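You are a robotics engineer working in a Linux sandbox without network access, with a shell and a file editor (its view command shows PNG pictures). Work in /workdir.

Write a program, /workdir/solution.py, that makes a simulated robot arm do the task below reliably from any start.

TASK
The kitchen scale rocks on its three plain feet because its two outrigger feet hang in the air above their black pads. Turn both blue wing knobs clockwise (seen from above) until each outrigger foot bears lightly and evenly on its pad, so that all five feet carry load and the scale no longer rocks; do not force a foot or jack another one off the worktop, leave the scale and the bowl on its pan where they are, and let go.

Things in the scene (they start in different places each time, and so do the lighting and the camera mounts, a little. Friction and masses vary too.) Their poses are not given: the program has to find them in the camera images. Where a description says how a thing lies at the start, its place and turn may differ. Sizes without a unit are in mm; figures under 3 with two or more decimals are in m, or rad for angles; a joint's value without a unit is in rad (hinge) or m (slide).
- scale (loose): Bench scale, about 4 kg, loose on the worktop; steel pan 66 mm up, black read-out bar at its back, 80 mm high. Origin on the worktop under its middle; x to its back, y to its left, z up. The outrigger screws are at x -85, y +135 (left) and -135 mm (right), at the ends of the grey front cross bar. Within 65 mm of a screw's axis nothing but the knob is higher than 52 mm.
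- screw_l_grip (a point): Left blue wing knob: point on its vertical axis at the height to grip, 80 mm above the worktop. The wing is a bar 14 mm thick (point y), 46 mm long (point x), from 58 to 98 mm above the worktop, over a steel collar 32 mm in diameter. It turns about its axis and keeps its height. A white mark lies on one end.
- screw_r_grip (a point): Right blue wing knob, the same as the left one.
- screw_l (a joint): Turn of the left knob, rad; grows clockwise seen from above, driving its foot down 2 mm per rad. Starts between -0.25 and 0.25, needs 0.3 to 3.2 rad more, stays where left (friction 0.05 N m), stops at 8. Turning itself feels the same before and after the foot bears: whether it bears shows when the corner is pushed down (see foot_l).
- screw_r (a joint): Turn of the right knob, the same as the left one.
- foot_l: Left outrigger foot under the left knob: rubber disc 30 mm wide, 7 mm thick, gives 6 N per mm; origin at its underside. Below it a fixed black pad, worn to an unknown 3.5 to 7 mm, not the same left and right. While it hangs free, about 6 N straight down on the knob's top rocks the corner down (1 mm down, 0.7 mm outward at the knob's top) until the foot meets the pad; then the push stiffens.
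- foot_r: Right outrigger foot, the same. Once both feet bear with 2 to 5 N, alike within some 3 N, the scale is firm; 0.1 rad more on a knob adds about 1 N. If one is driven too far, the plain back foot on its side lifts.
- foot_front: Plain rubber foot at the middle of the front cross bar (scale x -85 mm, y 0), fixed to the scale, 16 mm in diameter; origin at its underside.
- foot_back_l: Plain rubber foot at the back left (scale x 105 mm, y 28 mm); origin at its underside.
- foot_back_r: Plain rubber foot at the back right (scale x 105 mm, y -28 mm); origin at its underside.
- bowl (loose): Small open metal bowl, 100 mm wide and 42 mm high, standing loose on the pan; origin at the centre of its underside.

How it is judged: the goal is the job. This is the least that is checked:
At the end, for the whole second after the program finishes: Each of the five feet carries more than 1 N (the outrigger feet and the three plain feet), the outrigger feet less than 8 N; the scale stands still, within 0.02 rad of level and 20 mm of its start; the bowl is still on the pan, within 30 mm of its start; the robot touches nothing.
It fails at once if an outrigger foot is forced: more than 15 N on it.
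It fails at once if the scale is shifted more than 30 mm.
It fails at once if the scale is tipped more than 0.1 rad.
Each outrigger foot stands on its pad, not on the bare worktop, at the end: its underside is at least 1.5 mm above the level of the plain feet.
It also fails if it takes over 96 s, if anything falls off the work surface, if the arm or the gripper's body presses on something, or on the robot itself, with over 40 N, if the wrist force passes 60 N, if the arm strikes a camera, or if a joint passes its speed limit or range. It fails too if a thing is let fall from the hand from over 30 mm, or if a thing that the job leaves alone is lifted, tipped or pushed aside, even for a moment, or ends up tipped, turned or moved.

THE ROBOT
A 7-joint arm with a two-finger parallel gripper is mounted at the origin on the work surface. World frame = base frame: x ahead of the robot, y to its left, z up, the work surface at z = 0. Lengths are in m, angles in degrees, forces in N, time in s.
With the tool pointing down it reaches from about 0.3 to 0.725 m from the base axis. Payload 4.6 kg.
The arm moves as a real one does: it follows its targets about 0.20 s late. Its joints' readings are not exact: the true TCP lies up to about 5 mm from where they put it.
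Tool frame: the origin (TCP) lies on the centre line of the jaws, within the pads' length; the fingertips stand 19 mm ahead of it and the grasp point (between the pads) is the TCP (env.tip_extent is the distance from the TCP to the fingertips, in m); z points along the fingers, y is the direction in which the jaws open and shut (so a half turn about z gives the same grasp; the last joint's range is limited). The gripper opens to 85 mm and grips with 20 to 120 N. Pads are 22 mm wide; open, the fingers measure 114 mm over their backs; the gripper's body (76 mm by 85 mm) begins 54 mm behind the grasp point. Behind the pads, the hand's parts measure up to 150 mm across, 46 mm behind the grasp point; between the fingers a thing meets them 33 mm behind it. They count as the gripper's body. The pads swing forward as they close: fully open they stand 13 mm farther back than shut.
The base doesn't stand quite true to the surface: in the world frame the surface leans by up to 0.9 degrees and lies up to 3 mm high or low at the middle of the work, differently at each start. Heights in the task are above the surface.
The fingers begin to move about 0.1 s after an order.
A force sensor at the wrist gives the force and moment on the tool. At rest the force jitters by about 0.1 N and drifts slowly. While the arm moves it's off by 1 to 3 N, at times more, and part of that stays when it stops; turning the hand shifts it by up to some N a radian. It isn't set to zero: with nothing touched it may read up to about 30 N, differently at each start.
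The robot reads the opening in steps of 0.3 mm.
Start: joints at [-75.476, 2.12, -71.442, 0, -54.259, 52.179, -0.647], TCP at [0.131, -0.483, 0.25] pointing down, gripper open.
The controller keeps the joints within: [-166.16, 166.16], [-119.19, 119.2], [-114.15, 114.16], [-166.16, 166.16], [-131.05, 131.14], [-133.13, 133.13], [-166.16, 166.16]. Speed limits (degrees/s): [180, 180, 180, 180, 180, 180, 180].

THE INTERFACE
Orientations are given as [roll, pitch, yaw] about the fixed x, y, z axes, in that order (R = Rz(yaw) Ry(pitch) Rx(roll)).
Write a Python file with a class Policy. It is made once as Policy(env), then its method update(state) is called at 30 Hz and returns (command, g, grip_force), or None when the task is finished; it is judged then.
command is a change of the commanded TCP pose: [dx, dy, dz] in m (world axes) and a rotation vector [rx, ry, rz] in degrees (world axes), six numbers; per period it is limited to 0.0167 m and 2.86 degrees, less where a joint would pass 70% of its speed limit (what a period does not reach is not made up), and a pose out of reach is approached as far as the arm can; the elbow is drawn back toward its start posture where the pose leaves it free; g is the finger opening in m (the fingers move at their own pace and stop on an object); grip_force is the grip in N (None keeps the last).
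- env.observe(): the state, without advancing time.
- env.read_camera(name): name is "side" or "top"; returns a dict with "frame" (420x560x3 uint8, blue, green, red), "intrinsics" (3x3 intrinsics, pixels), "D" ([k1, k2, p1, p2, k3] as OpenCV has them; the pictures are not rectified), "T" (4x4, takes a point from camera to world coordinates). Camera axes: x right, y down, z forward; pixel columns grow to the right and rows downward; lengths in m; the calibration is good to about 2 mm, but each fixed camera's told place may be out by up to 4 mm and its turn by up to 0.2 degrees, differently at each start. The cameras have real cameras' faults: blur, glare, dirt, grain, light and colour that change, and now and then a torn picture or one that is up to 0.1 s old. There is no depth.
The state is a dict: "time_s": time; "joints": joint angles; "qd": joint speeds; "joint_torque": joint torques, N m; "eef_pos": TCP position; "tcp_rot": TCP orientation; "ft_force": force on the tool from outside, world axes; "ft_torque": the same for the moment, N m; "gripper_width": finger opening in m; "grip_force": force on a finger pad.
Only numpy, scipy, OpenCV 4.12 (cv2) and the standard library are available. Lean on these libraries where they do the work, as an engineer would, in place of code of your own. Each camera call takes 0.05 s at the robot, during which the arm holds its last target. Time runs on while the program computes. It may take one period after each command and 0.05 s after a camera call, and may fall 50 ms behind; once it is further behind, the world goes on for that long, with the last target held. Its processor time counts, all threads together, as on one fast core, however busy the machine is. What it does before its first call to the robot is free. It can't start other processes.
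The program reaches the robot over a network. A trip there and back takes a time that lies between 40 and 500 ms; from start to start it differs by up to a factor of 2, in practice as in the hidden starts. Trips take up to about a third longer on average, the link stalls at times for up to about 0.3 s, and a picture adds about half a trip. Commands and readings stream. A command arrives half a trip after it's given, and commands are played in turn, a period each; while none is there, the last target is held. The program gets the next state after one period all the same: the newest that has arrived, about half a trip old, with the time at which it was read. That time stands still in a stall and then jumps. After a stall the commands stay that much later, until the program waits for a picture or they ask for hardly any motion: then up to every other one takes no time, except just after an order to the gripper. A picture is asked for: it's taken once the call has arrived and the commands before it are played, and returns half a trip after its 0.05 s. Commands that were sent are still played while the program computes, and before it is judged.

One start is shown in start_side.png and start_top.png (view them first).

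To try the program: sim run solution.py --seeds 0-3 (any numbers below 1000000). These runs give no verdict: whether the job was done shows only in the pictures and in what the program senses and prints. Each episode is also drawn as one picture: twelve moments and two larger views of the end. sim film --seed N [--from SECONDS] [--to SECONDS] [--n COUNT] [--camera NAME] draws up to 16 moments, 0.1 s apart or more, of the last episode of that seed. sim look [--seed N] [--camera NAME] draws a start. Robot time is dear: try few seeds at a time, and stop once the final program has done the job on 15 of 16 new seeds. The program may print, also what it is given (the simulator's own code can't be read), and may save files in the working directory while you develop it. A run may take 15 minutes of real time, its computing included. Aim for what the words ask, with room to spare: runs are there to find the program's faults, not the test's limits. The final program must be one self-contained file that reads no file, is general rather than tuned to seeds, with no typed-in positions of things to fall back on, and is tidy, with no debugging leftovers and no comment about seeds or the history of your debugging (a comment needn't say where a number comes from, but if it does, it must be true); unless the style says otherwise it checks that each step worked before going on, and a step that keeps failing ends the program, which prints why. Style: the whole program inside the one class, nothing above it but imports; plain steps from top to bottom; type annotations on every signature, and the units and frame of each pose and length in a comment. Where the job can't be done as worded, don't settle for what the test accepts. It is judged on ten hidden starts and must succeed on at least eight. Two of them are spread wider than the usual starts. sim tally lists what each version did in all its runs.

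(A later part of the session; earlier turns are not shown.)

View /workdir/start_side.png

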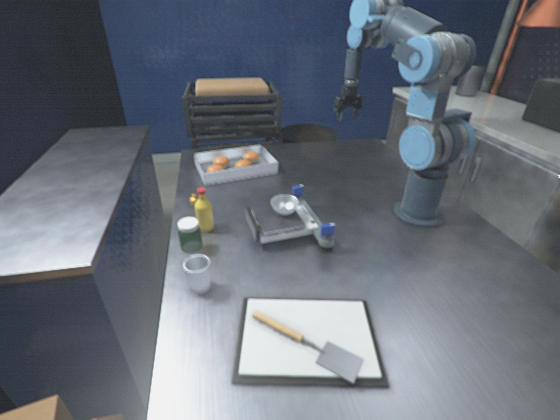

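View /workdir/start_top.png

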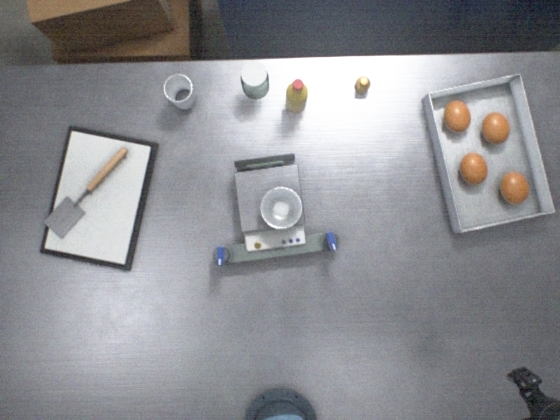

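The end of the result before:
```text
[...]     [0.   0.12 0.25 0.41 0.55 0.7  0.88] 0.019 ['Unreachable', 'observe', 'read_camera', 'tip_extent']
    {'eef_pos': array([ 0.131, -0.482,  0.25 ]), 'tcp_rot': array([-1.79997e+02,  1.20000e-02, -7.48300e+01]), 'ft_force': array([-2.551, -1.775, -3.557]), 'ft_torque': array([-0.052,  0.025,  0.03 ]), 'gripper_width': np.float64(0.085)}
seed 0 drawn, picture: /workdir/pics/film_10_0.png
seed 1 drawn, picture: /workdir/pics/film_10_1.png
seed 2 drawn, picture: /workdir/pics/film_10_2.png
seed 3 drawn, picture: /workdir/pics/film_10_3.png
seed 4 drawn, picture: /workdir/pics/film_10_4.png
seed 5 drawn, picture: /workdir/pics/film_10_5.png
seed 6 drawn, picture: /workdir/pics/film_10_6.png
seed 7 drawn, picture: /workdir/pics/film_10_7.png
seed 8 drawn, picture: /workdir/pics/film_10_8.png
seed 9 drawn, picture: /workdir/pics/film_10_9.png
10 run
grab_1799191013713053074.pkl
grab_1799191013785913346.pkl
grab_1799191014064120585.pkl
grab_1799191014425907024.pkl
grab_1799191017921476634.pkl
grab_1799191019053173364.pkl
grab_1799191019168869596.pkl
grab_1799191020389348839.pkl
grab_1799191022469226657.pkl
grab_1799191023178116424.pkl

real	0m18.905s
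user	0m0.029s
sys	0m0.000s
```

```bash
cd /workdir; cat > dev/v1.py <<'E'
import pickle,glob,numpy as np,cv2
np.set_printoptions(precision=3,suppress=True)
rows=[]
for n,f in enumerate(sorted(glob.glob('data/grab*'))):
    fr,st=pickle.load(open(f,'rb'))
    if n==0:
        for c in fr: print(c,*[fr[c][0][k] for k in('intrinsics','D','T')],sep='\n')
    im=np.median([x['frame'] for x in fr['top']],0).astype(np.float32)
    c=fr['top'][0]
    b=cv2.GaussianBlur(im,(0,0),1); s=(b[...,0]-np.maximum(b[...,1],b[...,2]))/(b[...,0]+20)
    s[:90]=0; s[350:]=0
    N,L,S,C=cv2.connectedComponentsWithStats((s>.2).astype(np.uint8))
    o=np.argsort(-S[1:,4])[:4]+1
    print(n,S[o,4],s.max(),np.median(s[100:300]))
    t=[];P=[]
    for i in o[:2]:
        t.append(cv2.resize(cv2.getRectSubPix(im,(40,40),tuple(np.round(C[i])+.5)),None,fx=5,fy=5,interpolation=cv2.INTER_CUBIC))
        r=c['T'][:3,:3]@np.r_[cv2.undistortPoints(C[i].reshape(1,1,2),c['intrinsics'],np.array(c['D'])).ravel(),1]
        p=c['T'][:3,3]+r*(.09-c['T'][2,3])/r[2];P.append(p)
        d=fr['side'][0];Ti=np.linalg.inv(d['T'])
        u=cv2.projectPoints((Ti[:3,:3]@p+Ti[:3,3])[None],np.zeros(3),np.zeros(3),d['intrinsics'],np.array(d['D']))[0].ravel()
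        im2=np.median([x['frame'] for x in fr['side']],0).astype(np.float32)
        t.append(cv2.resize(cv2.getRectSubPix(im2,(40,40),tuple(np.round(u)+.5)),None,fx=5,fy=5,interpolation=cv2.INTER_CUBIC))
    print(P,np.linalg.norm(P[0]-P[1]))
    rows.append(np.hstack(t))
cv2.imwrite('pics/v1.png',np.hstack([np.vstack(rows[:5]),np.vstack(rows[5:])]).clip(0,255).astype(np.uint8))
E
python3 dev/v1.py
```

View /workdir/pics/v1.png

```text
top
[[470.067   0.    279.5  ]
 [  0.    470.067 209.5  ]
 [  0.      0.      1.   ]]
[0. 0. 0. 0. 0.]
[[ 0.024 -0.997  0.069  0.443]
 [-1.    -0.022  0.015 -0.02 ]
 [-0.014 -0.069 -0.998  1.236]
 [ 0.     0.     0.     1.   ]]
side
[[320.889   0.    280.62 ]
 [  0.    320.941 202.71 ]
 [  0.      0.      1.   ]]
[-0.033  0.037 -0.     0.    -0.013]
[[-0.973  0.124 -0.192  0.751]
 [ 0.229  0.505 -0.832  0.929]
 [-0.006 -0.854 -0.52   0.69 ]
 [ 0.     0.     0.     1.   ]]
0 [106  60] 0.34075022 0.012582368
[array([ 0.54 , -0.234,  0.09 ]), array([0.497, 0.029, 0.09 ])] 0.26704540323429415
1 [138 117] 0.35785222 0.045527715
[array([ 0.537, -0.182,  0.09 ]), array([0.483, 0.079, 0.09 ])] 0.26667482305345885
2 [77 71] 0.3321523 -0.018649532
[array([ 0.465, -0.145,  0.09 ]), array([0.508, 0.12 , 0.09 ])] 0.26850733671008686
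3 [95 75] 0.34476492 0.021427035
[array([ 0.452, -0.106,  0.09 ]), array([0.559, 0.14 , 0.09 ])] 0.26854880806980663
4 [68 65] 0.3111021 0.016264617
[array([ 0.48, -0.1 ,  0.09]), array([0.622, 0.124, 0.09 ])] 0.2660677940970304
5 [177 168   2   1] 0.3984242 0.11236289
[array([0.52 , 0.259, 0.09 ]), array([ 0.48 , -0.005,  0.09 ])] 0.26740026553858304
6 [85 76] 0.34556 -0.008994518
[array([0.473, 0.049, 0.09 ]), array([ 0.514, -0.217,  0.09 ])] 0.26933282076727594
7 [105  98] 0.35878253 -0.022173747
[array([0.558, 0.236, 0.09 ]), array([ 0.437, -0.005,  0.09 ])] 0.2698005107628782
8 [69 64] 0.30336127 0.02926121
[array([0.435, 0.187, 0.09 ]), array([ 0.577, -0.041,  0.09 ])] 0.26868543039856657
9 [96 62] 0.32533094 -0.005009993
[array([ 0.462, -0.22 ,  0.09 ]), array([0.481, 0.046, 0.09 ])] 0.2663885236533638
```

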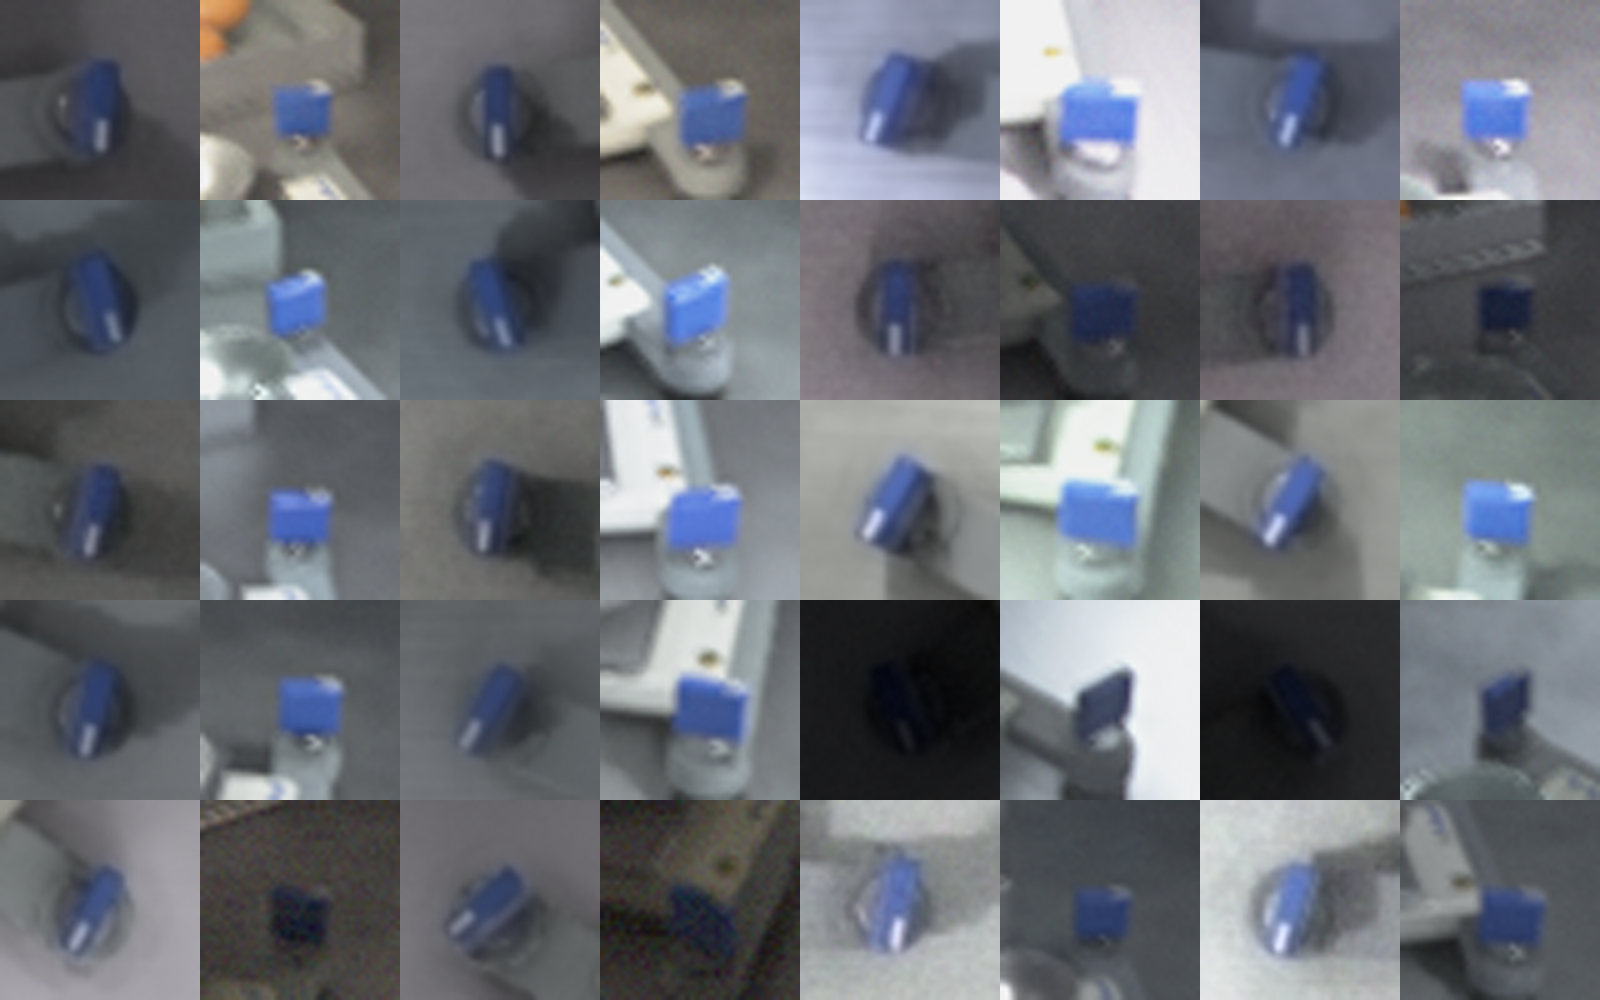

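```bash
cd /workdir; cat > dev/vis.py <<'E'
import itertools
import numpy as np, cv2
from scipy.optimize import least_squares
from scipy.special import ndtr
class V:
    @staticmethod
    def project(cam, points):
        T=np.linalg.inv(cam['T'])
        return cv2.projectPoints(points@T[:3,:3].T+T[:3,3],np.zeros(3),np.zeros(3),np.asarray(cam['intrinsics']),np.asarray(cam['D'],float))[0][:,0]
    @staticmethod
    def back(cam,px,z):
        T=np.asarray(cam['T'])
        r=T[:3,:3]@np.r_[cv2.undistortPoints(np.array(px,float).reshape(1,1,2),np.asarray(cam['intrinsics']),np.asarray(cam['D'],float)).ravel(),1]
        return (T[:3,3]+r*(z-T[2,3])/r[2])[:2]
    def pair(s,cam,im):
        b=cv2.GaussianBlur(im,(0,0),1.5)
        blue=(b[...,0]-np.maximum(b[...,1],b[...,2]))/(b[...,0]+20)
        sc=cv2.morphologyEx(blue,cv2.MORPH_TOPHAT,np.ones((25,25),np.uint8))
        sc=cv2.GaussianBlur(sc,(0,0),3)
        r,c=np.nonzero((sc==cv2.dilate(sc,np.ones((21,21),np.uint8)))&(sc>.04))
        sp=[(sc[i,j],s.back(cam,(j,i),.09)) for i,j in zip(r,c)]
        sp=[x for x in sp if .25<np.linalg.norm(x[1])<.8]
        print(np.round(sorted([x[0] for x in sp])[::-1][:5],3))
        pr=[(min(a[0],b[0]),a[1],b[1]) for a,b in itertools.combinations(sp,2) if abs(np.linalg.norm(a[1]-b[1])-.27)<.015]
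        return max(pr,key=lambda p:p[0])[1:]
    def fit(s,cam,im,xy,a0):
        u,v=np.round(s.project(cam,np.array([[*xy,.085]]))[0]).astype(int)
        H=14
        patch=im[v-H:v+H+1,u-H:u+H+1].reshape(-1,3).astype(float)
        G=np.stack(np.meshgrid(np.arange(-H,H+1),np.arange(-H,H+1)),-1).reshape(-1,2).astype(float)
        patch=patch/np.median(patch,0)
        Y=np.c_[patch[:,0]-patch[:,1:].mean(1),0.35*patch.mean(1)]
        def cover(P):
            h=cv2.convexHull((s.project(cam,P)-(u,v)).astype(np.float32),returnPoints=False)[:,0]
            h=(s.project(cam,P)-(u,v))[h]
            e=np.roll(h,-1,0)-h; n=np.c_[-e[:,1],e[:,0]]/np.linalg.norm(e,axis=1)[:,None]
            return ndtr((G@n.T-(n*h).sum(1)).min(1)/1.1)
        t=np.linspace(0,2*np.pi,12,endpoint=False)
        shapes=[list(itertools.product((-.023,.023),(-.007,.007),(.058,.098))),list(itertools.product((-.023,.023),(-.007,.007),(.098,))),list(itertools.product((-.022,-.007),(-.003,.003),(.098,))),np.c_[.025*np.cos(t),.025*np.sin(t),t*0+.045]]
        def res(p,full=False):
            c,sn=np.cos(p[2]),np.sin(p[2]);R=np.array([[c,-sn,0],[sn,c,0],[0,0,1]])
            m=[cover(np.array(S)@R.T+(p[0],p[1],0)) for S in shapes]
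            A=np.c_[m[0],m[1],m[2],np.c_[np.ones(len(G)),G,m[3]]*(1-m[0])[:,None]]
            F=A@np.linalg.lstsq(A,Y,rcond=None)[0]
            return (F,Y) if full else (F-Y).ravel()
        st=min(([*xy,a] for a in np.radians(np.arange(-180,180,15))),key=lambda p:(res(p)**2).sum())
        r=least_squares(res,st,x_scale=[.002,.002,.1],max_nfev=20)
        return r.x,1-2*r.cost/((Y-Y.mean(0))**2).sum(),res(r.x,True)
if __name__=='__main__':
    import pickle,glob,time
    np.set_printoptions(precision=4,suppress=True)
    s=V();rows=[]
    for f in sorted(glob.glob('data/grab*')):
        fr,st=pickle.load(open(f,'rb'));cam=fr['top'][0]
        im=np.median([x['frame'] for x in fr['top']],0).astype(np.float32)
        t=time.time();P=s.pair(cam,im);o=[s.fit(cam,im,p,0) for p in P];t=time.time()-t
        d=o[0][0][:2]-o[1][0][:2];d*=np.sign(d[1])
        print('  dist %.1f yaw %.1f t %.2f'%(1e3*np.linalg.norm(d),np.degrees(np.arctan2(-d[0],d[1])),t))
        for p,x in zip(P,o): print('   ',x[0][:2],'%.1f q %.2f'%(np.degrees(x[0][2]),x[1]),[round(float(np.degrees(s.fit(cam,k['frame'].astype(np.float32),p,0)[0][2])),1) for k in fr['top']])
        rows.append(np.hstack([ (a[:,k].reshape(29,29)-x[2][1][:,k].min())/np.ptp(x[2][1][:,k]) for x in o for k in(0,1) for a in x[2]]))
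    cv2.imwrite('pics/v2.png',cv2.resize(np.hstack([np.vstack(rows[:5]),np.vstack(rows[5:])]).clip(0,1)*255,None,fx=3,fy=3).astype(np.uint8))
E
python3 dev/vis.py
```

View /workdir/pics/v2.png

```text
[0.772 0.763 0.231 0.187 0.082]
  dist 253.9 yaw 14.1 t 0.16
    [ 0.5967 -0.482 ] 178.6 q 0.72 [177.8, 178.6, -1.0]
    [ 0.535  -0.2358] -1.0 q 0.88 [-1.1, -1.0, -1.0]
[0.33  0.228 0.216 0.058 0.041]
  dist 270.2 yaw 12.0 t 0.16
    [ 0.5355 -0.1843] -167.4 q 0.86 [-167.2, -167.4, -167.3]
    [0.4795 0.0801] -163.0 q 0.88 [-163.0, -163.0, -163.1]
[0.836 0.823 0.245 0.233 0.078]
  dist 270.4 yaw -9.5 t 0.14
    [0.5031 0.123 ] -188.8 q 0.87 [-189.0, -188.7, -188.2]
    [ 0.4585 -0.1438] -12.7 q 0.88 [-12.7, -12.8, -12.5]
[0.394 0.223 0.201]
  dist 271.4 yaw -23.4 t 0.16
    [0.5539 0.1446] 149.2 q 0.86 [149.3, 149.2, 149.2]
    [ 0.446  -0.1044] -13.6 q 0.91 [-13.6, -13.6, -13.6]
[0.948 0.838 0.72  0.196 0.193]
  dist 269.6 yaw -32.4 t 0.18
    [0.6178 0.1293] 136.5 q 0.88 [136.5, 134.5, 136.3]
    [ 0.4732 -0.0983] 153.3 q 0.88 [153.2, 153.3, 153.3]
[0.688 0.607 0.197 0.19  0.042]
  dist 269.4 yaw -8.5 t 0.17
    [0.5186 0.2623] -21.9 q 0.93 [-21.9, -21.9, -21.9]
    [ 0.4788 -0.0042] 163.1 q 0.78 [162.0, 161.9, 162.0]
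[0.815 0.242 0.228 0.128 0.087]
  dist 270.7 yaw 8.9 t 0.14
    [ 0.5084 -0.218 ] -178.6 q 0.90 [-178.8, -179.2, -178.6]
    [0.4664 0.0495] -0.4 q 0.94 [-1.6, 0.1, -0.3]
[0.849 0.825 0.279 0.271 0.075]
  dist 270.6 yaw -26.8 t 0.14
    [0.5554 0.2394] -27.8 q 0.94 [-28.0, -27.8, -27.8]
    [ 0.4333 -0.0021] -27.6 q 0.90 [-27.6, -27.6, -27.6]
[0.467 0.328 0.184 0.176 0.08 ]
  dist 269.9 yaw 31.7 t 0.16
    [ 0.5712 -0.0445] 34.7 q 0.94 [34.5, 34.6, 34.7]
    [0.4293 0.185 ] -155.5 q 0.88 [-156.5, 22.3, 21.2]
[0.421 0.239 0.211 0.1   0.079]
  dist 288.0 yaw 34.0 t 0.20
    [ 0.6193 -0.4599] -9.9 q 0.75 [-9.6, -9.7, -9.9]
    [ 0.4582 -0.2212] 165.9 q 0.81 [164.4, 168.7, 166.2]
```

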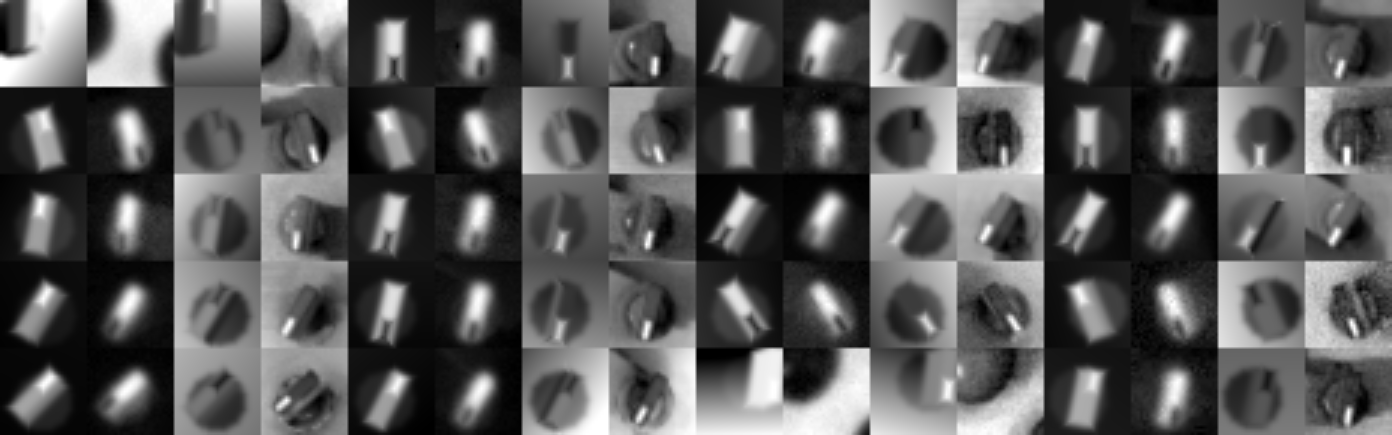

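```bash
cd /workdir; python3 - <<'E'
s=open('dev/vis.py').read()
s=s.replace("        sc=cv2.morphologyEx(blue,","        blue=np.maximum(blue,np.median(blue))\n        sc=cv2.morphologyEx(blue,")
s=s.replace("ndtr((G@n.T-(n*h).sum(1)).min(1)/1.1)","ndtr((G@n.T-(n*h).sum(1))/1.1).prod(1)")
s=s.replace("np.radians(np.arange(-180,180,15))","a0+np.radians(np.arange(-20,21,10))")
s=s.replace("(-.022,-.007)","(-.021,-.006)")
s=s.replace("o=[s.fit(cam,im,p,0) for p in P]","d=P[0]-P[1];d*=np.sign(d[1]);a0=np.arctan2(-d[0],d[1]);o=[s.fit(cam,im,p,a0) for p in P]").replace("p,0)[0][2]","p,a0)[0][2]")
open('dev/vis.py','w').write(s)
E
python3 dev/vis.py
sed '/^if __name__/,$d' dev/vis.py > dev/exp1.py; cat >> dev/exp1.py <<'E'
import pickle
from scipy.spatial.transform import Rotation as Rot
class Policy(V):
    def __init__(s,env):
        s.env=env; s.st=env.observe(); s.pos=np.array(s.st['eef_pos']); s.yaw=s.st['tcp_rot'][2]; s.g=.085; s.log=[]; s.tag=''
        s.gen=s.run()
    def update(s,st):
        s.st=st; s.log.append(dict(st,cmd=s.pos.copy(),yaw=s.yaw,g=s.g,tag=s.tag))
        c=next(s.gen,None)
        if c is None:
            pickle.dump(s.log,open('/workdir/data/exp1.pkl','wb')); return None
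        return c,s.g,20
    def step(s,d=(0,0,0),dy=0):
        s.pos=s.pos+d; s.yaw+=dy; return np.r_[d,0,0,dy]
    def wait(s,t):
        for i in range(int(t*30)): yield s.step()
    def move(s,p,yaw,v=.25,w=55):
        d=np.array(p)-s.pos; dy=yaw-s.yaw; n=int(30*max(np.linalg.norm(d)/v,abs(dy)/w,.4))+1
        for f in np.diff(.5-.5*np.cos(np.linspace(0,np.pi,n+1))): yield s.step(d*f,dy*f)
    def F(s,n=1): return np.mean([l['ft_force'] for l in s.log[-n:]],0)
    def touch(s,size):
        yield from s.wait(.8); f0=s.F(8); a=np.radians(s.yaw); ax=np.array([-np.sin(a),np.cos(a),0])
        while abs((s.F()-f0)@ax)<1.5 and s.g>size-.002:
            s.g-=.0002; yield s.step()
        w=s.st['gripper_width']; sg=np.sign((s.F()-f0)@ax)
        yield from s.wait(.5)
        off=sg*(w-size)/2; print('touch',w,off)
        s.g=size+.02; yield from s.wait(.4)
        return ax*off
    def run(s):
        fr=[s.env.read_camera('top') for i in range(3)]; cam=fr[0]
        im=np.median([x['frame'] for x in fr],0).astype(np.float32)
        P=sorted(s.pair(cam,im),key=lambda p:p[1]); d=P[1]-P[0]; a0=np.arctan2(-d[0],d[1])
        k=s.fit(cam,im,P[0],a0)[0]; print(k); psi=np.degrees(k[2]); c=np.r_[k[:2],0]; Z=np.array([0,0,1.])
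        out=Rot.from_euler('z',a0).apply([-.146,-.989,0])
        s.g=.075
        yield from s.move(c+.15*Z,psi+90)
        yield from s.move(c+.088*Z,psi+90,.08)
        s.tag='tl'; c=c+(yield from s.touch(.046)); s.tag='rot'
        yield from s.move(c+.088*Z,psi); s.g=.04
        s.tag='tw'; c=c+(yield from s.touch(.014)); s.tag='up'
        yield from s.move(c+.135*Z,psi,.1); yield from s.wait(.3); s.g=0
        yield from s.wait(.5)
        yield from s.move(c+.127*Z,psi,.1); yield from s.wait(.8)
        for v,fol in((.002,.7),(.004,.7),(.002,0)):
            s.tag='probe%g_%g'%(v,fol); f0=s.F(8); p0=None
            while (s.F()-f0)[2]<11 and s.pos[2]>.098:
                if p0 is None and (s.F()-f0)[2]>2.5: p0=s.pos.copy()
                yield s.step((-Z+out*fol*(p0 is not None))*v/30)
            yield from s.wait(.6)
            yield from s.move(p0+.003*Z,psi,.004); yield from s.wait(.8)
        s.tag='grip'; yield from s.move(c+.13*Z,psi); s.g=.035; yield from s.wait(.6)
        yield from s.move(c+.088*Z,psi,.08); yield from s.wait(.6)
        s.g=.02
        while s.g>.010:
            s.g-=.0003; yield s.step()
        yield from s.wait(.6); s.tag='turn'
        yield from s.move(s.pos,psi-17); yield from s.wait(.8); s.g=.035; yield from s.wait(.8)
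        yield from s.move(c+.14*Z,s.yaw,.1)
E
sim run dev/exp1.py --seeds 2
```

```text
[0.231 0.187 0.045 0.044]
  dist 269.0 yaw 9.7 t 0.13
    [ 0.5353 -0.2358] -1.2 q 0.89 [-1.3, -1.2, -1.3]
    [0.4902 0.0293] 2.6 q 0.94 [2.8, 2.6, 2.9]
[0.228 0.216]
  dist 269.4 yaw 11.9 t 0.12
    [ 0.5354 -0.1841] 14.1 q 0.91 [14.2, 14.1, 14.0]
    [0.4797 0.0795] 16.7 q 0.93 [16.8, 16.7, 16.6]
[0.242 0.23  0.048 0.042]
  dist 270.0 yaw -9.5 t 0.11
    [0.5032 0.1225] -9.3 q 0.91 [-9.3, -9.3, -8.8]
    [ 0.4588 -0.1438] -12.5 q 0.89 [-12.5, -12.7, -12.3]
[0.223 0.201]
  dist 270.8 yaw -23.4 t 0.13
    [0.5538 0.144 ] -31.0 q 0.93 [-31.0, -31.0, -31.0]
    [ 0.4462 -0.1045] -13.7 q 0.91 [-13.7, -13.7, -13.8]
[0.196 0.193 0.046]
  dist 269.1 yaw -32.6 t 0.14
    [0.6186 0.1291] -47.4 q 0.94 [-47.4, -47.5, -47.6]
    [ 0.4735 -0.0976] -27.5 q 0.92 [-27.4, -27.5, -27.5]
[0.194 0.19 ]
  dist 269.9 yaw -8.8 t 0.13
    [0.5188 0.2623] -21.8 q 0.93 [-21.9, -21.8, -21.8]
    [ 0.4775 -0.0044] -18.6 q 0.86 [-18.7, -18.6, -18.6]
[0.242 0.223 0.077 0.051]
  dist 270.7 yaw 8.8 t 0.12
    [ 0.5081 -0.218 ] 2.3 q 0.94 [2.1, 1.9, 2.2]
    [0.4668 0.0496] -0.1 q 0.94 [-1.2, 0.0, 0.1]
[0.279 0.271 0.05  0.043]
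  dist 270.7 yaw -26.9 t 0.12
    [0.556  0.2392] -27.6 q 0.95 [-27.9, -27.6, -27.6]
    [ 0.4336 -0.0023] -27.9 q 0.91 [-28.0, -27.9, -27.9]
[0.181 0.174]
  dist 270.3 yaw 31.7 t 0.11
    [ 0.5715 -0.0444] 34.6 q 0.94 [34.5, 34.4, 34.7]
    [0.4294 0.1854] 21.9 q 0.94 [21.8, 21.8, 21.9]
[0.233 0.21  0.06  0.05  0.049]
  dist 270.0 yaw -3.6 t 0.12
    [0.4746 0.048 ] -17.9 q 0.89 [-17.7, -17.9, -18.1]
    [ 0.4578 -0.2214] -11.1 q 0.86 [-11.3, -10.7, -10.8]
seed 2: ran (46.03 s)
  peaks (forces smoothed over 0.04 s; joint_speed as a share of its limit): {'wrist_N': 19.19, 'joint_speed': 0.46}
  printed:
    [0.242 0.233 0.059 0.047]
    [ 0.45881516 -0.14397996 -0.21927203]
    touch 0.059168000000000005 0.006584000000000003
    touch 0.021328 -0.0036639999999999997
seed 2 drawn, picture: /workdir/pics/film_11_2.png
1 run
```

```bash
cd /workdir; cat > dev/plt.py <<'E'
import numpy as np,cv2
COL=[(0,0,220),(0,150,0),(220,0,0),(0,140,255),(200,0,200),(150,150,0),(0,0,0),(120,120,120)]
def plot(series,title='',W=1500,H=240,dots=False):
    im=np.full((H,W,3),255,np.uint8)
    X=np.concatenate([s[0] for s in series]);Y=np.concatenate([s[1] for s in series])
    x0,x1,y0,y1=X.min(),X.max()+1e-9,Y.min(),Y.max()+1e-9
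    fx=lambda x:50+(x-x0)/(x1-x0)*(W-60);fy=lambda y:H-20-(y-y0)/(y1-y0)*(H-40)
    def ticks(a,b,n):
        s=10**np.floor(np.log10((b-a)/n));s*=min(m for m in(1,2,5,10) if (b-a)/(s*m)<=n);return np.arange(np.ceil(a/s),np.floor(b/s)+1)*s
    for t in ticks(x0,x1,W/50): cv2.line(im,(int(fx(t)),20),(int(fx(t)),H-20),(225,)*3);cv2.putText(im,'%g'%t,(int(fx(t))-10,H-5),0,.38,0)
    for t in ticks(y0,y1,H/25): cv2.line(im,(50,int(fy(t))),(W,int(fy(t))),(225,)*3);cv2.putText(im,'%g'%t,(2,int(fy(t))+4),0,.38,0)
    for i,(x,y) in enumerate(series):
        P=np.c_[fx(np.array(x)),fy(np.array(y))].astype(np.int32)
        cv2.polylines(im,[P],False,COL[i%8],1,cv2.LINE_AA)
        if dots:
            for p in P: cv2.circle(im,tuple(map(int,p)),1,COL[i%8],-1)
    cv2.putText(im,title,(55,14),0,.5,0);return im
E
cat > dev/p1.py <<'E'
import pickle,numpy as np,cv2
from plt import plot
L=pickle.load(open('data/exp1.pkl','rb'));g=lambda k:np.array([l[k] for l in L])
t=g('time_s');F=g('ft_force');F=F-F[0];P=g('eef_pos')*1e3;C=g('cmd')*1e3;tag=g('tag');M=g('ft_torque');M=M-M[0]
print([(tag[i],round(t[i],1)) for i in range(1,len(t)) if tag[i]!=tag[i-1]])
cv2.imwrite('pics/a.png',np.vstack([plot([(t,F[:,i]) for i in range(3)],'F',H=400),plot([(t,M[:,i]) for i in range(3)],'M'),plot([(t,(P-C)[:,i].clip(-2,2)) for i in range(3)],'P-C'),plot([(t,g('g')*1e3),(t,g('gripper_width')*1e3),(t,g('grip_force'))],'g')]))
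cv2.imwrite('pics/b.png',np.vstack([plot([(-P[tag==k,2],F[tag==k,i]-F[tag==k,i][0]) for i in range(3)],k,H=360,dots=True) for k in dict.fromkeys(tag) if k[:5]=='probe']))
print(np.unique(np.round(np.diff(t),2),return_counts=True))
E
python3 dev/p1.py
```

View /workdir/pics/a.png

View /workdir/pics/b.png

View /workdir/pics/film_11_2.png

```text
[(np.str_('tl'), np.float64(4.1)), (np.str_('rot'), np.float64(8.7)), (np.str_('tw'), np.float64(10.3)), (np.str_('up'), np.float64(15.3)), (np.str_('probe0.002_0.7'), np.float64(17.8)), (np.str_('probe0.004_0.7'), np.float64(29.8)), (np.str_('probe0.002_0'), np.float64(34.1)), (np.str_('grip'), np.float64(38.2)), (np.str_('turn'), np.float64(42.1))]
(array([0.  , 0.01, 0.02, 0.03, 0.04, 0.05, 0.06, 0.07, 0.08, 0.09, 0.11,
       0.12, 0.13, 0.17, 0.18, 0.2 , 0.21, 0.26, 0.53]), array([ 48,   2, 148, 861, 234,  16,   1,   1,   1,   1,   1,   1,   2,
         1,   1,   3,   1,   1,   1]))
```

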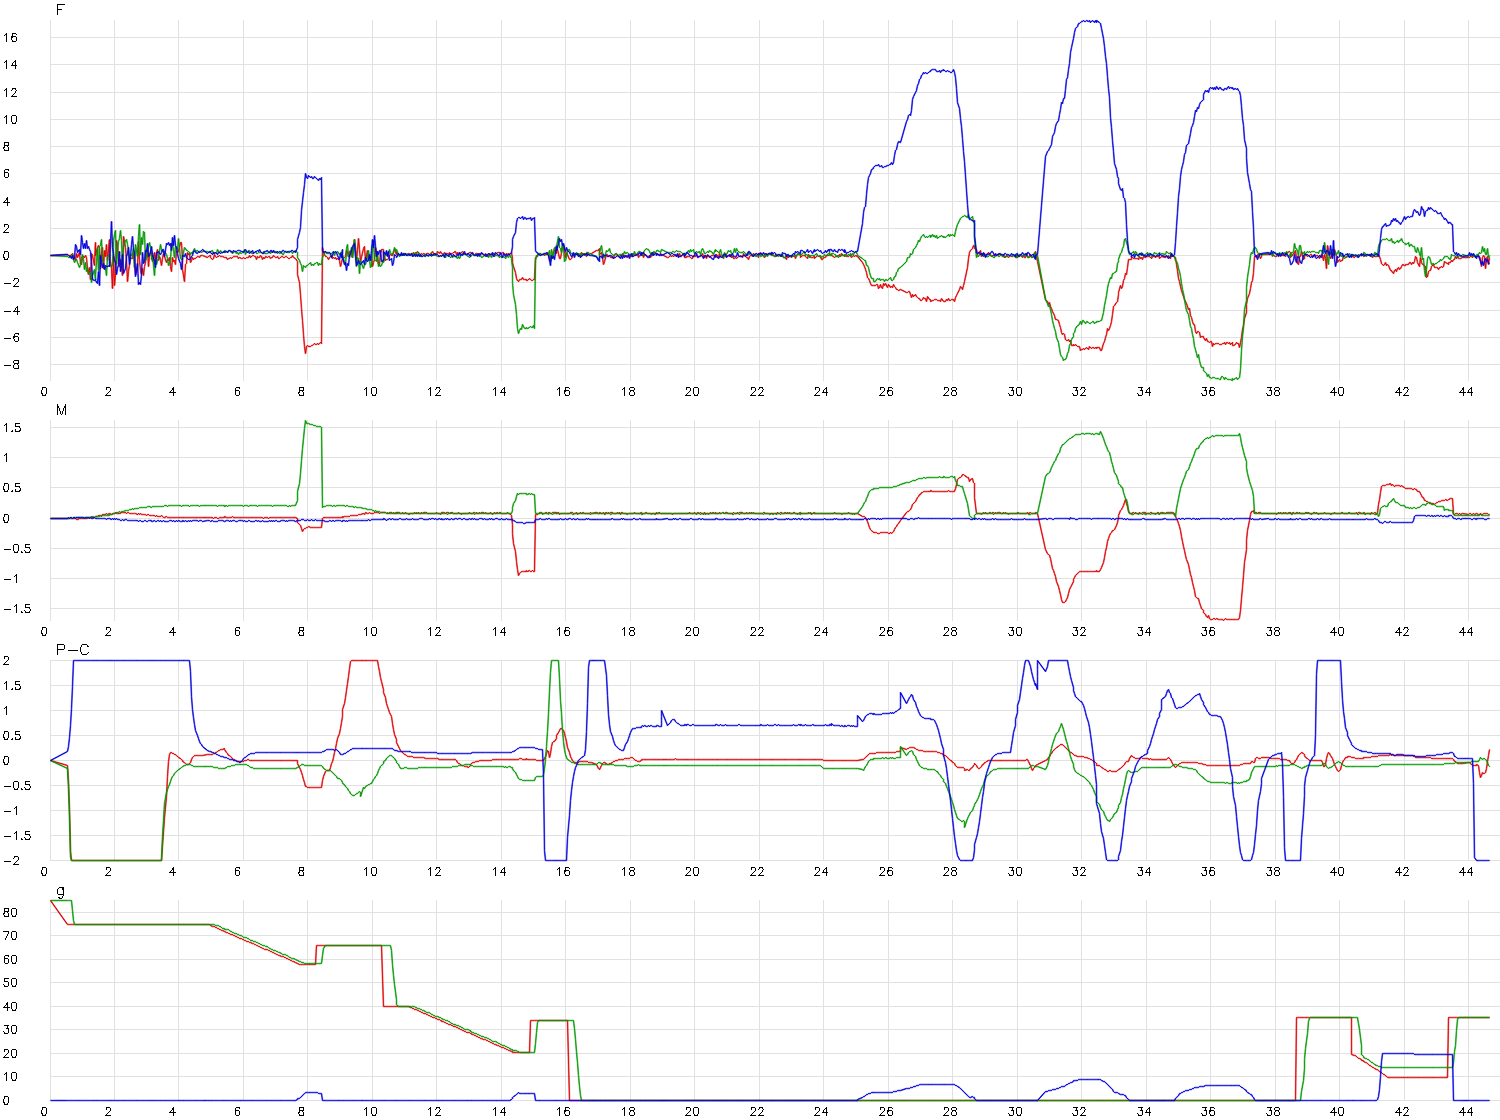

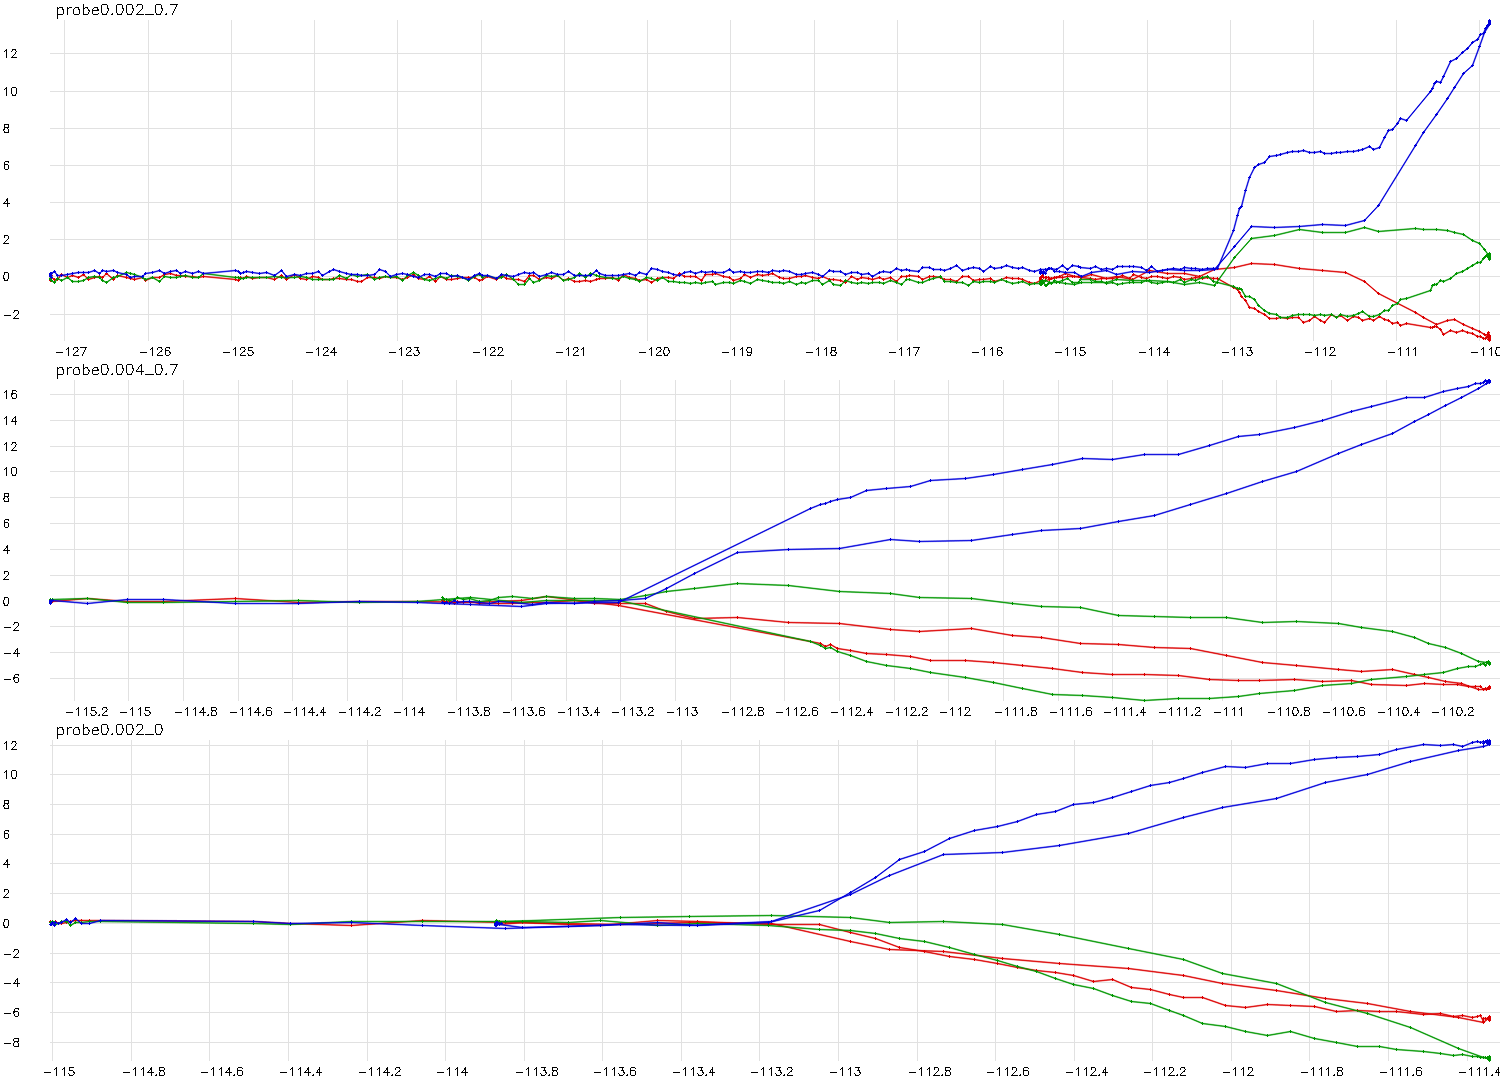

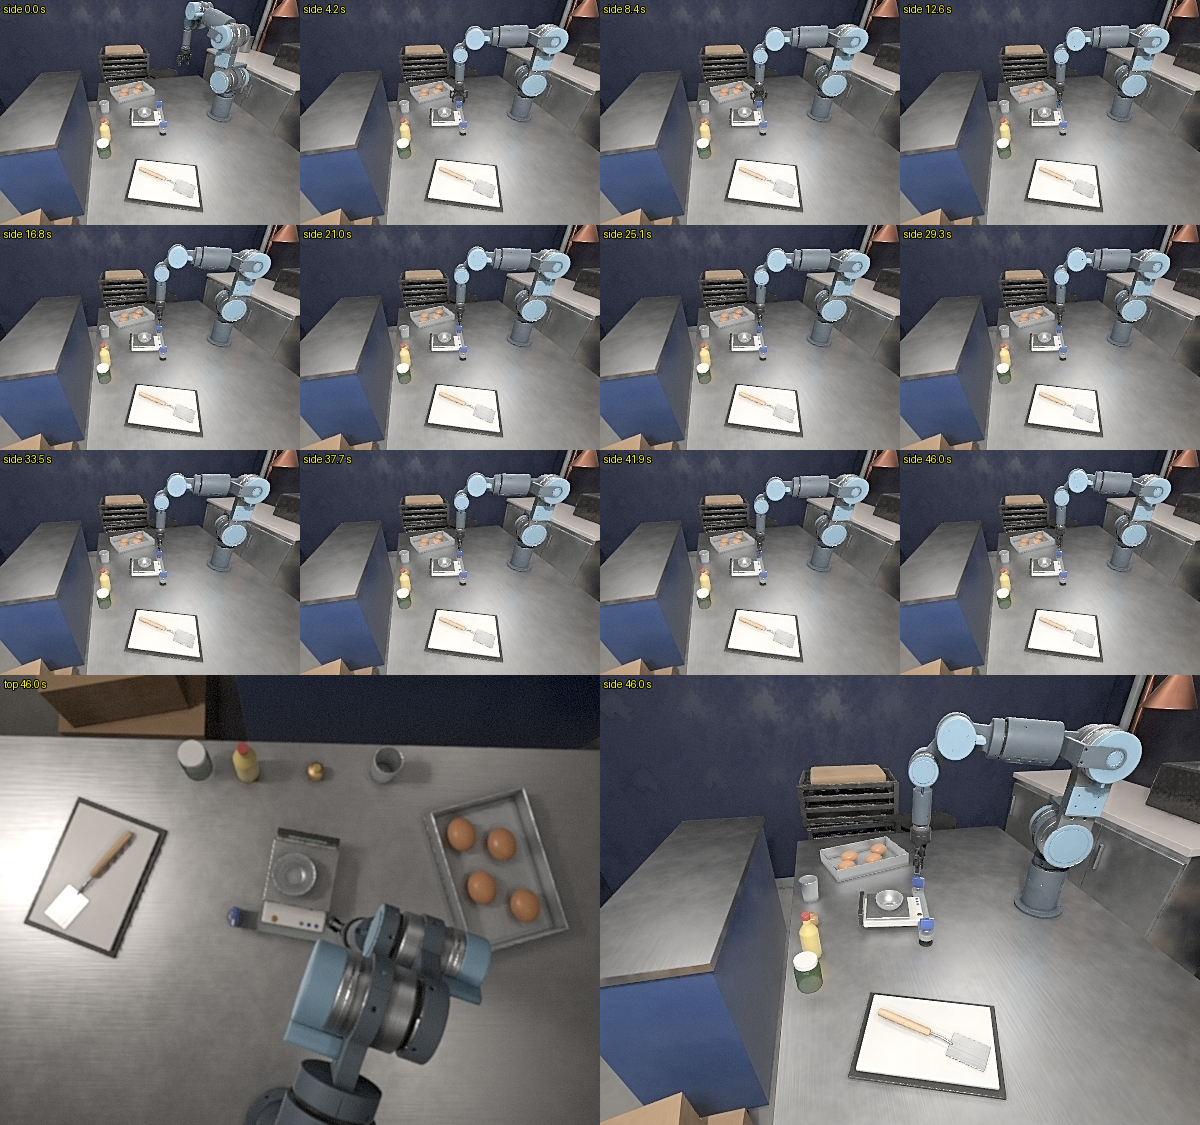

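```bash
cd /workdir; cat >> dev/p1.py <<'E'
from scipy.spatial.transform import Rotation as Rot
out=Rot.from_euler('z',-9.5,degrees=True).apply([-.146,-.989,0])
ks=[k for k in dict.fromkeys(tag) if k[:5]=='probe'];S=[];S2=[]
for k in ks:
    m=(tag==k)&(P[:,2]<114.2);f=F[m]-F[m][:3].mean(0)
    S.append((-P[m,2],f[:,2]-.733*f@out));S2+=[(-P[m,2],(P[m]-P[m][0])@out),(-P[m,2],(P[m]-P[m][0])@np.cross(out,[0,0,1]))]
m=t>40
cv2.imwrite('pics/b.png',np.vstack([plot(S,'Q',H=600,dots=True),plot(S2,'out',H=250),plot([(t[m],M[m,2])],'Mz')]))
print(g('joints')[[130,400,-1]].round(1),g('tcp_rot')[[130,400,-1]].round(2),g('yaw')[[130,400,-1]])
for a,b in((7.5,8.1),(14.2,14.7)):
    for i in np.nonzero((t>a)&(t<b))[0]: print('%.2f g %.1f w %.1f'%(t[i],L[i]['g']*1e3,L[i]['gripper_width']*1e3),F[i].round(1),(P-C)[i].round(2))
E
python3 dev/p1.py
```

View /workdir/pics/b.png

```text
[(np.str_('tl'), np.float64(4.1)), (np.str_('rot'), np.float64(8.7)), (np.str_('tw'), np.float64(10.3)), (np.str_('up'), np.float64(15.3)), (np.str_('probe0.002_0.7'), np.float64(17.8)), (np.str_('probe0.004_0.7'), np.float64(29.8)), (np.str_('probe0.002_0'), np.float64(34.1)), (np.str_('grip'), np.float64(38.2)), (np.str_('turn'), np.float64(42.1))]
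(array([0.  , 0.01, 0.02, 0.03, 0.04, 0.05, 0.06, 0.07, 0.08, 0.09, 0.11,
       0.12, 0.13, 0.17, 0.18, 0.2 , 0.21, 0.26, 0.53]), array([ 48,   2, 148, 861, 234,  16,   1,   1,   1,   1,   1,   1,   2,
         1,   1,   3,   1,   1,   1]))
[[-18.1   1.  -92.1   0.  -51.5  35.3 -95.5]
 [-18.2  -0.2 -93.4  -0.  -51.7  35.1  -5.6]
 [-18.6  -1.3 -90.8   0.  -52.9  37.6  10.9]] [[ 1.7999e+02 -0.0000e+00  7.7440e+01]
 [ 1.8000e+02  0.0000e+00 -1.2560e+01]
 [-1.8000e+02 -1.0000e-02 -2.9570e+01]] [ 77.43663839 -12.56336161 -29.56336161]
7.53 g 59.2 w 60.5 [-0.   0.2  0.4] [-0.   -0.16  0.16]
7.57 g 59.0 w 60.2 [-0.2  0.3  0.3] [-0.   -0.16  0.15]
7.60 g 58.8 w 59.9 [-0.2  0.3  0.3] [-0.   -0.16  0.15]
7.62 g 58.6 w 59.9 [-0.2  0.4  0.2] [-0.   -0.16  0.15]
7.67 g 58.4 w 59.5 [-0.4  0.2  0.6] [-0.02 -0.16  0.16]
7.69 g 58.2 w 59.5 [-1.4 -0.1  1.2] [-0.06 -0.15  0.15]
7.73 g 58.0 w 59.2 [-1.9 -0.4  1.7] [-0.15 -0.12  0.15]
7.76 g 58.0 w 59.2 [-2.9 -0.6  2.1] [-0.19 -0.11  0.15]
7.80 g 58.0 w 58.8 [-3.8 -0.7  3.3] [-0.26 -0.09  0.15]
7.83 g 58.0 w 58.8 [-4.7 -1.2  4. ] [-0.32 -0.09  0.15]
7.87 g 58.0 w 58.5 [-5.8 -0.7  4.6] [-0.38 -0.1   0.15]
7.90 g 58.0 w 58.1 [-6.7 -0.8  5.3] [-0.45 -0.11  0.15]
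7.93 g 58.0 w 58.1 [-7.1 -0.9  6. ] [-0.52 -0.11  0.14]
7.96 g 58.0 w 58.1 [-6.6 -0.7  5.8] [-0.54 -0.12  0.15]
8.00 g 58.0 w 58.1 [-6.6 -0.7  5.7] [-0.54 -0.12  0.15]
8.03 g 58.0 w 58.1 [-6.7 -0.6  5.8] [-0.54 -0.12  0.15]
8.07 g 58.0 w 58.1 [-6.7 -0.5  5.7] [-0.54 -0.12  0.15]
14.22 g 21.2 w 22.4 [ 0.2 -0.1  0.1] [ 0.01 -0.14  0.15]
14.27 g 21.0 w 22.0 [0.1 0.1 0.1] [ 0.   -0.14  0.15]
14.30 g 20.8 w 21.7 [ 0.2 -0.2  0.2] [ 0.01 -0.14  0.15]
14.33 g 20.6 w 21.7 [-0.2 -0.9  0.7] [ 0.01 -0.15  0.16]
14.36 g 20.4 w 21.3 [-0.5 -2.   1.2] [ 0.01 -0.17  0.17]
14.39 g 20.4 w 21.3 [-0.8 -2.9  1.4] [ 0.01 -0.21  0.18]
14.43 g 20.4 w 21.0 [-1.2 -3.6  1.7] [ 0.01 -0.26  0.2 ]
14.47 g 20.4 w 21.0 [-1.7 -4.3  2.4] [ 0.01 -0.3   0.21]
14.50 g 20.4 w 20.6 [-1.8 -5.3  2.7] [ 0.   -0.34  0.22]
14.53 g 20.4 w 20.6 [-1.9 -5.7  2.8] [ 0.02 -0.37  0.24]
14.57 g 20.4 w 20.3 [-1.8 -5.5  2.8] [ 0.02 -0.39  0.24]
14.60 g 20.4 w 20.3 [-1.8 -5.3  2.7] [ 0.02 -0.4   0.25]
14.63 g 20.4 w 20.3 [-1.8 -5.4  2.8] [ 0.02 -0.4   0.25]
14.67 g 20.4 w 20.3 [-1.6 -5.1  2.8] [ 0.02 -0.4   0.25]
14.69 g 20.4 w 20.3 [-1.7 -5.2  2.7] [ 0.02 -0.4   0.25]
```

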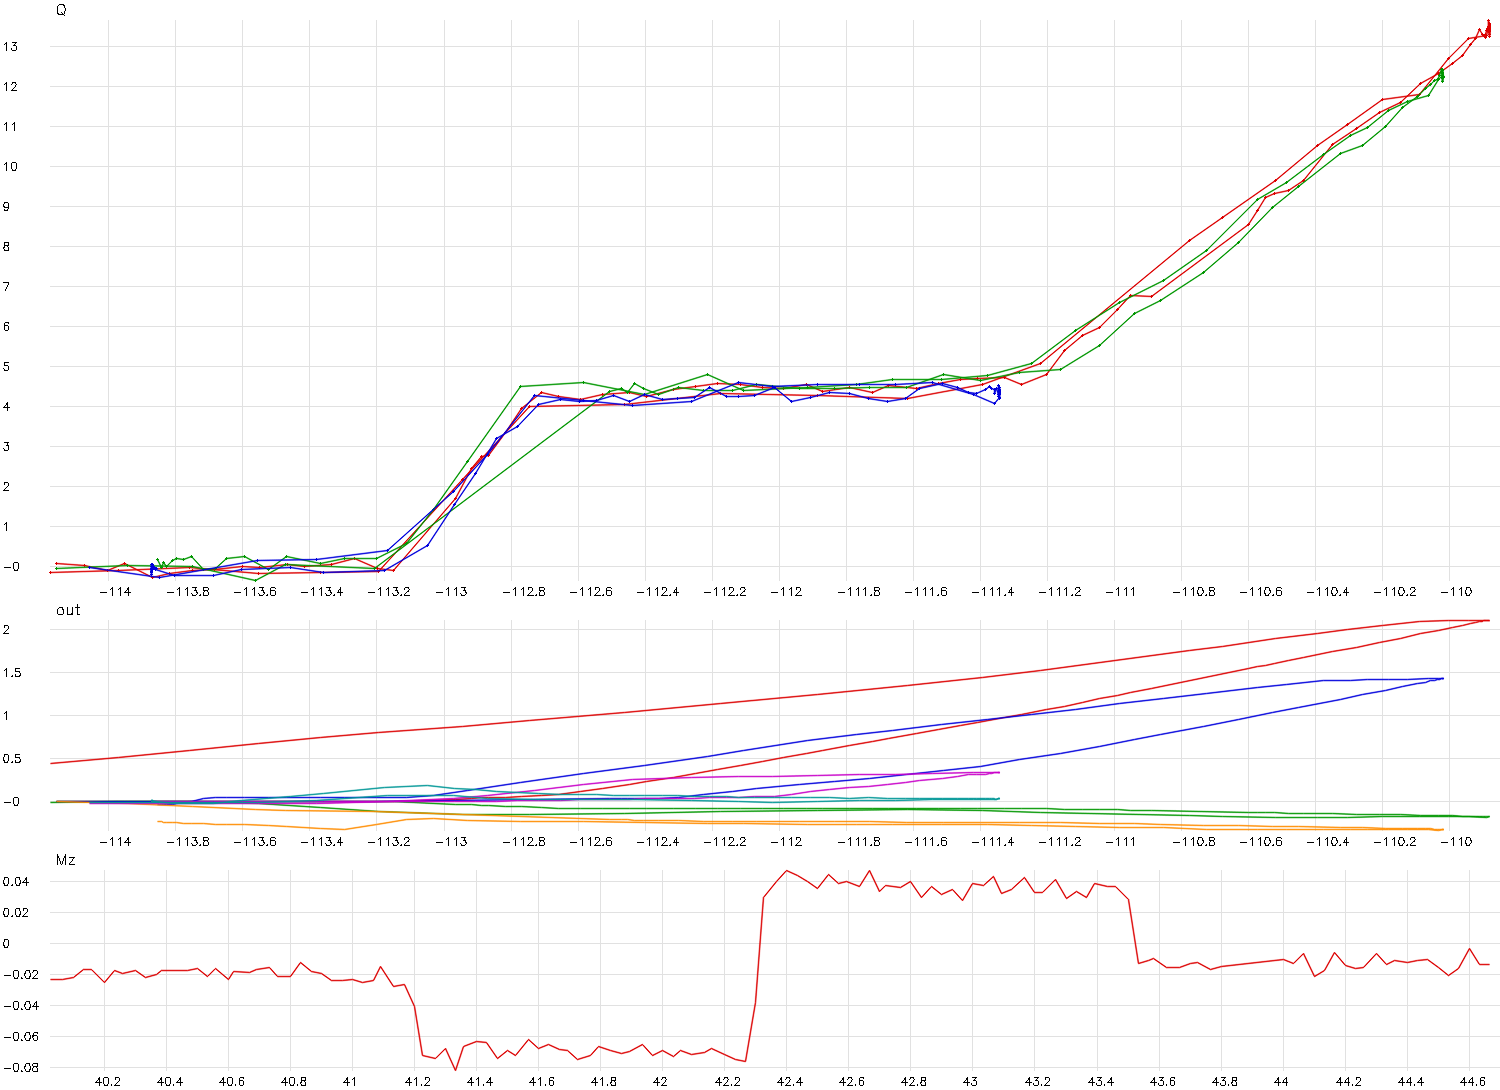

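```bash
cd /workdir; cat >> dev/p1.py <<'E'
print('----')
ax=np.cross([0,0,1],out)
for k in ks:
    m=(tag==k)&(P[:,2]<114.5);f=F[m]-F[m][:3].mean(0);mm=M[m]-M[m][:3].mean(0)
    for lo,hi in((112.6,113.1),(111.3,112.6),(100,111.3),(100,113)):
        c=(P[m,2]>lo)&(P[m,2]<hi)
        if c.sum()<4: continue
        A=np.vstack([np.cross(np.eye(3),x).T for x in f[c]]);r=np.linalg.lstsq(A,mm[c].ravel(),rcond=None)[0]
        print(k,lo,hi,np.round([r@out*1e3,r@ax*1e3,r[2]*1e3],1),np.std(A@r-mm[c].ravel()).round(4))
print(g('grip_force')[(t>7.3)&(t<8)].round(2))
E
python3 dev/p1.py | sed -n '/----/,$p'
```

```text
----
probe0.002_0.7 112.6 113.1 [   2.4   -5.5 -187.6] 0.0211
probe0.002_0.7 111.3 112.6 [  -1.1   -2.  -192.7] 0.0179
probe0.002_0.7 100 111.3 [  -5.7    1.1 -199.4] 0.0156
probe0.002_0.7 100 113 [  -5.5    1.  -199.7] 0.0186
probe0.004_0.7 111.3 112.6 [   3.    -3.8 -189.7] 0.0202
probe0.004_0.7 100 111.3 [   3.5   -2.7 -188.5] 0.0172
probe0.004_0.7 100 113 [   3.5   -2.9 -188.6] 0.0186
probe0.002_0 112.6 113.1 [  -7.7    1.4 -203.4] 0.0262
probe0.002_0 111.3 112.6 [  -4.2   -1.5 -199.3] 0.0227
probe0.002_0 100 113 [  -5.2   -1.2 -200.5] 0.0231
[0.   0.   0.   0.   0.   0.   0.   0.   0.   0.   0.18 0.53 0.78 1.2
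 1.62 2.06 2.5  2.91 3.21 3.11]
```

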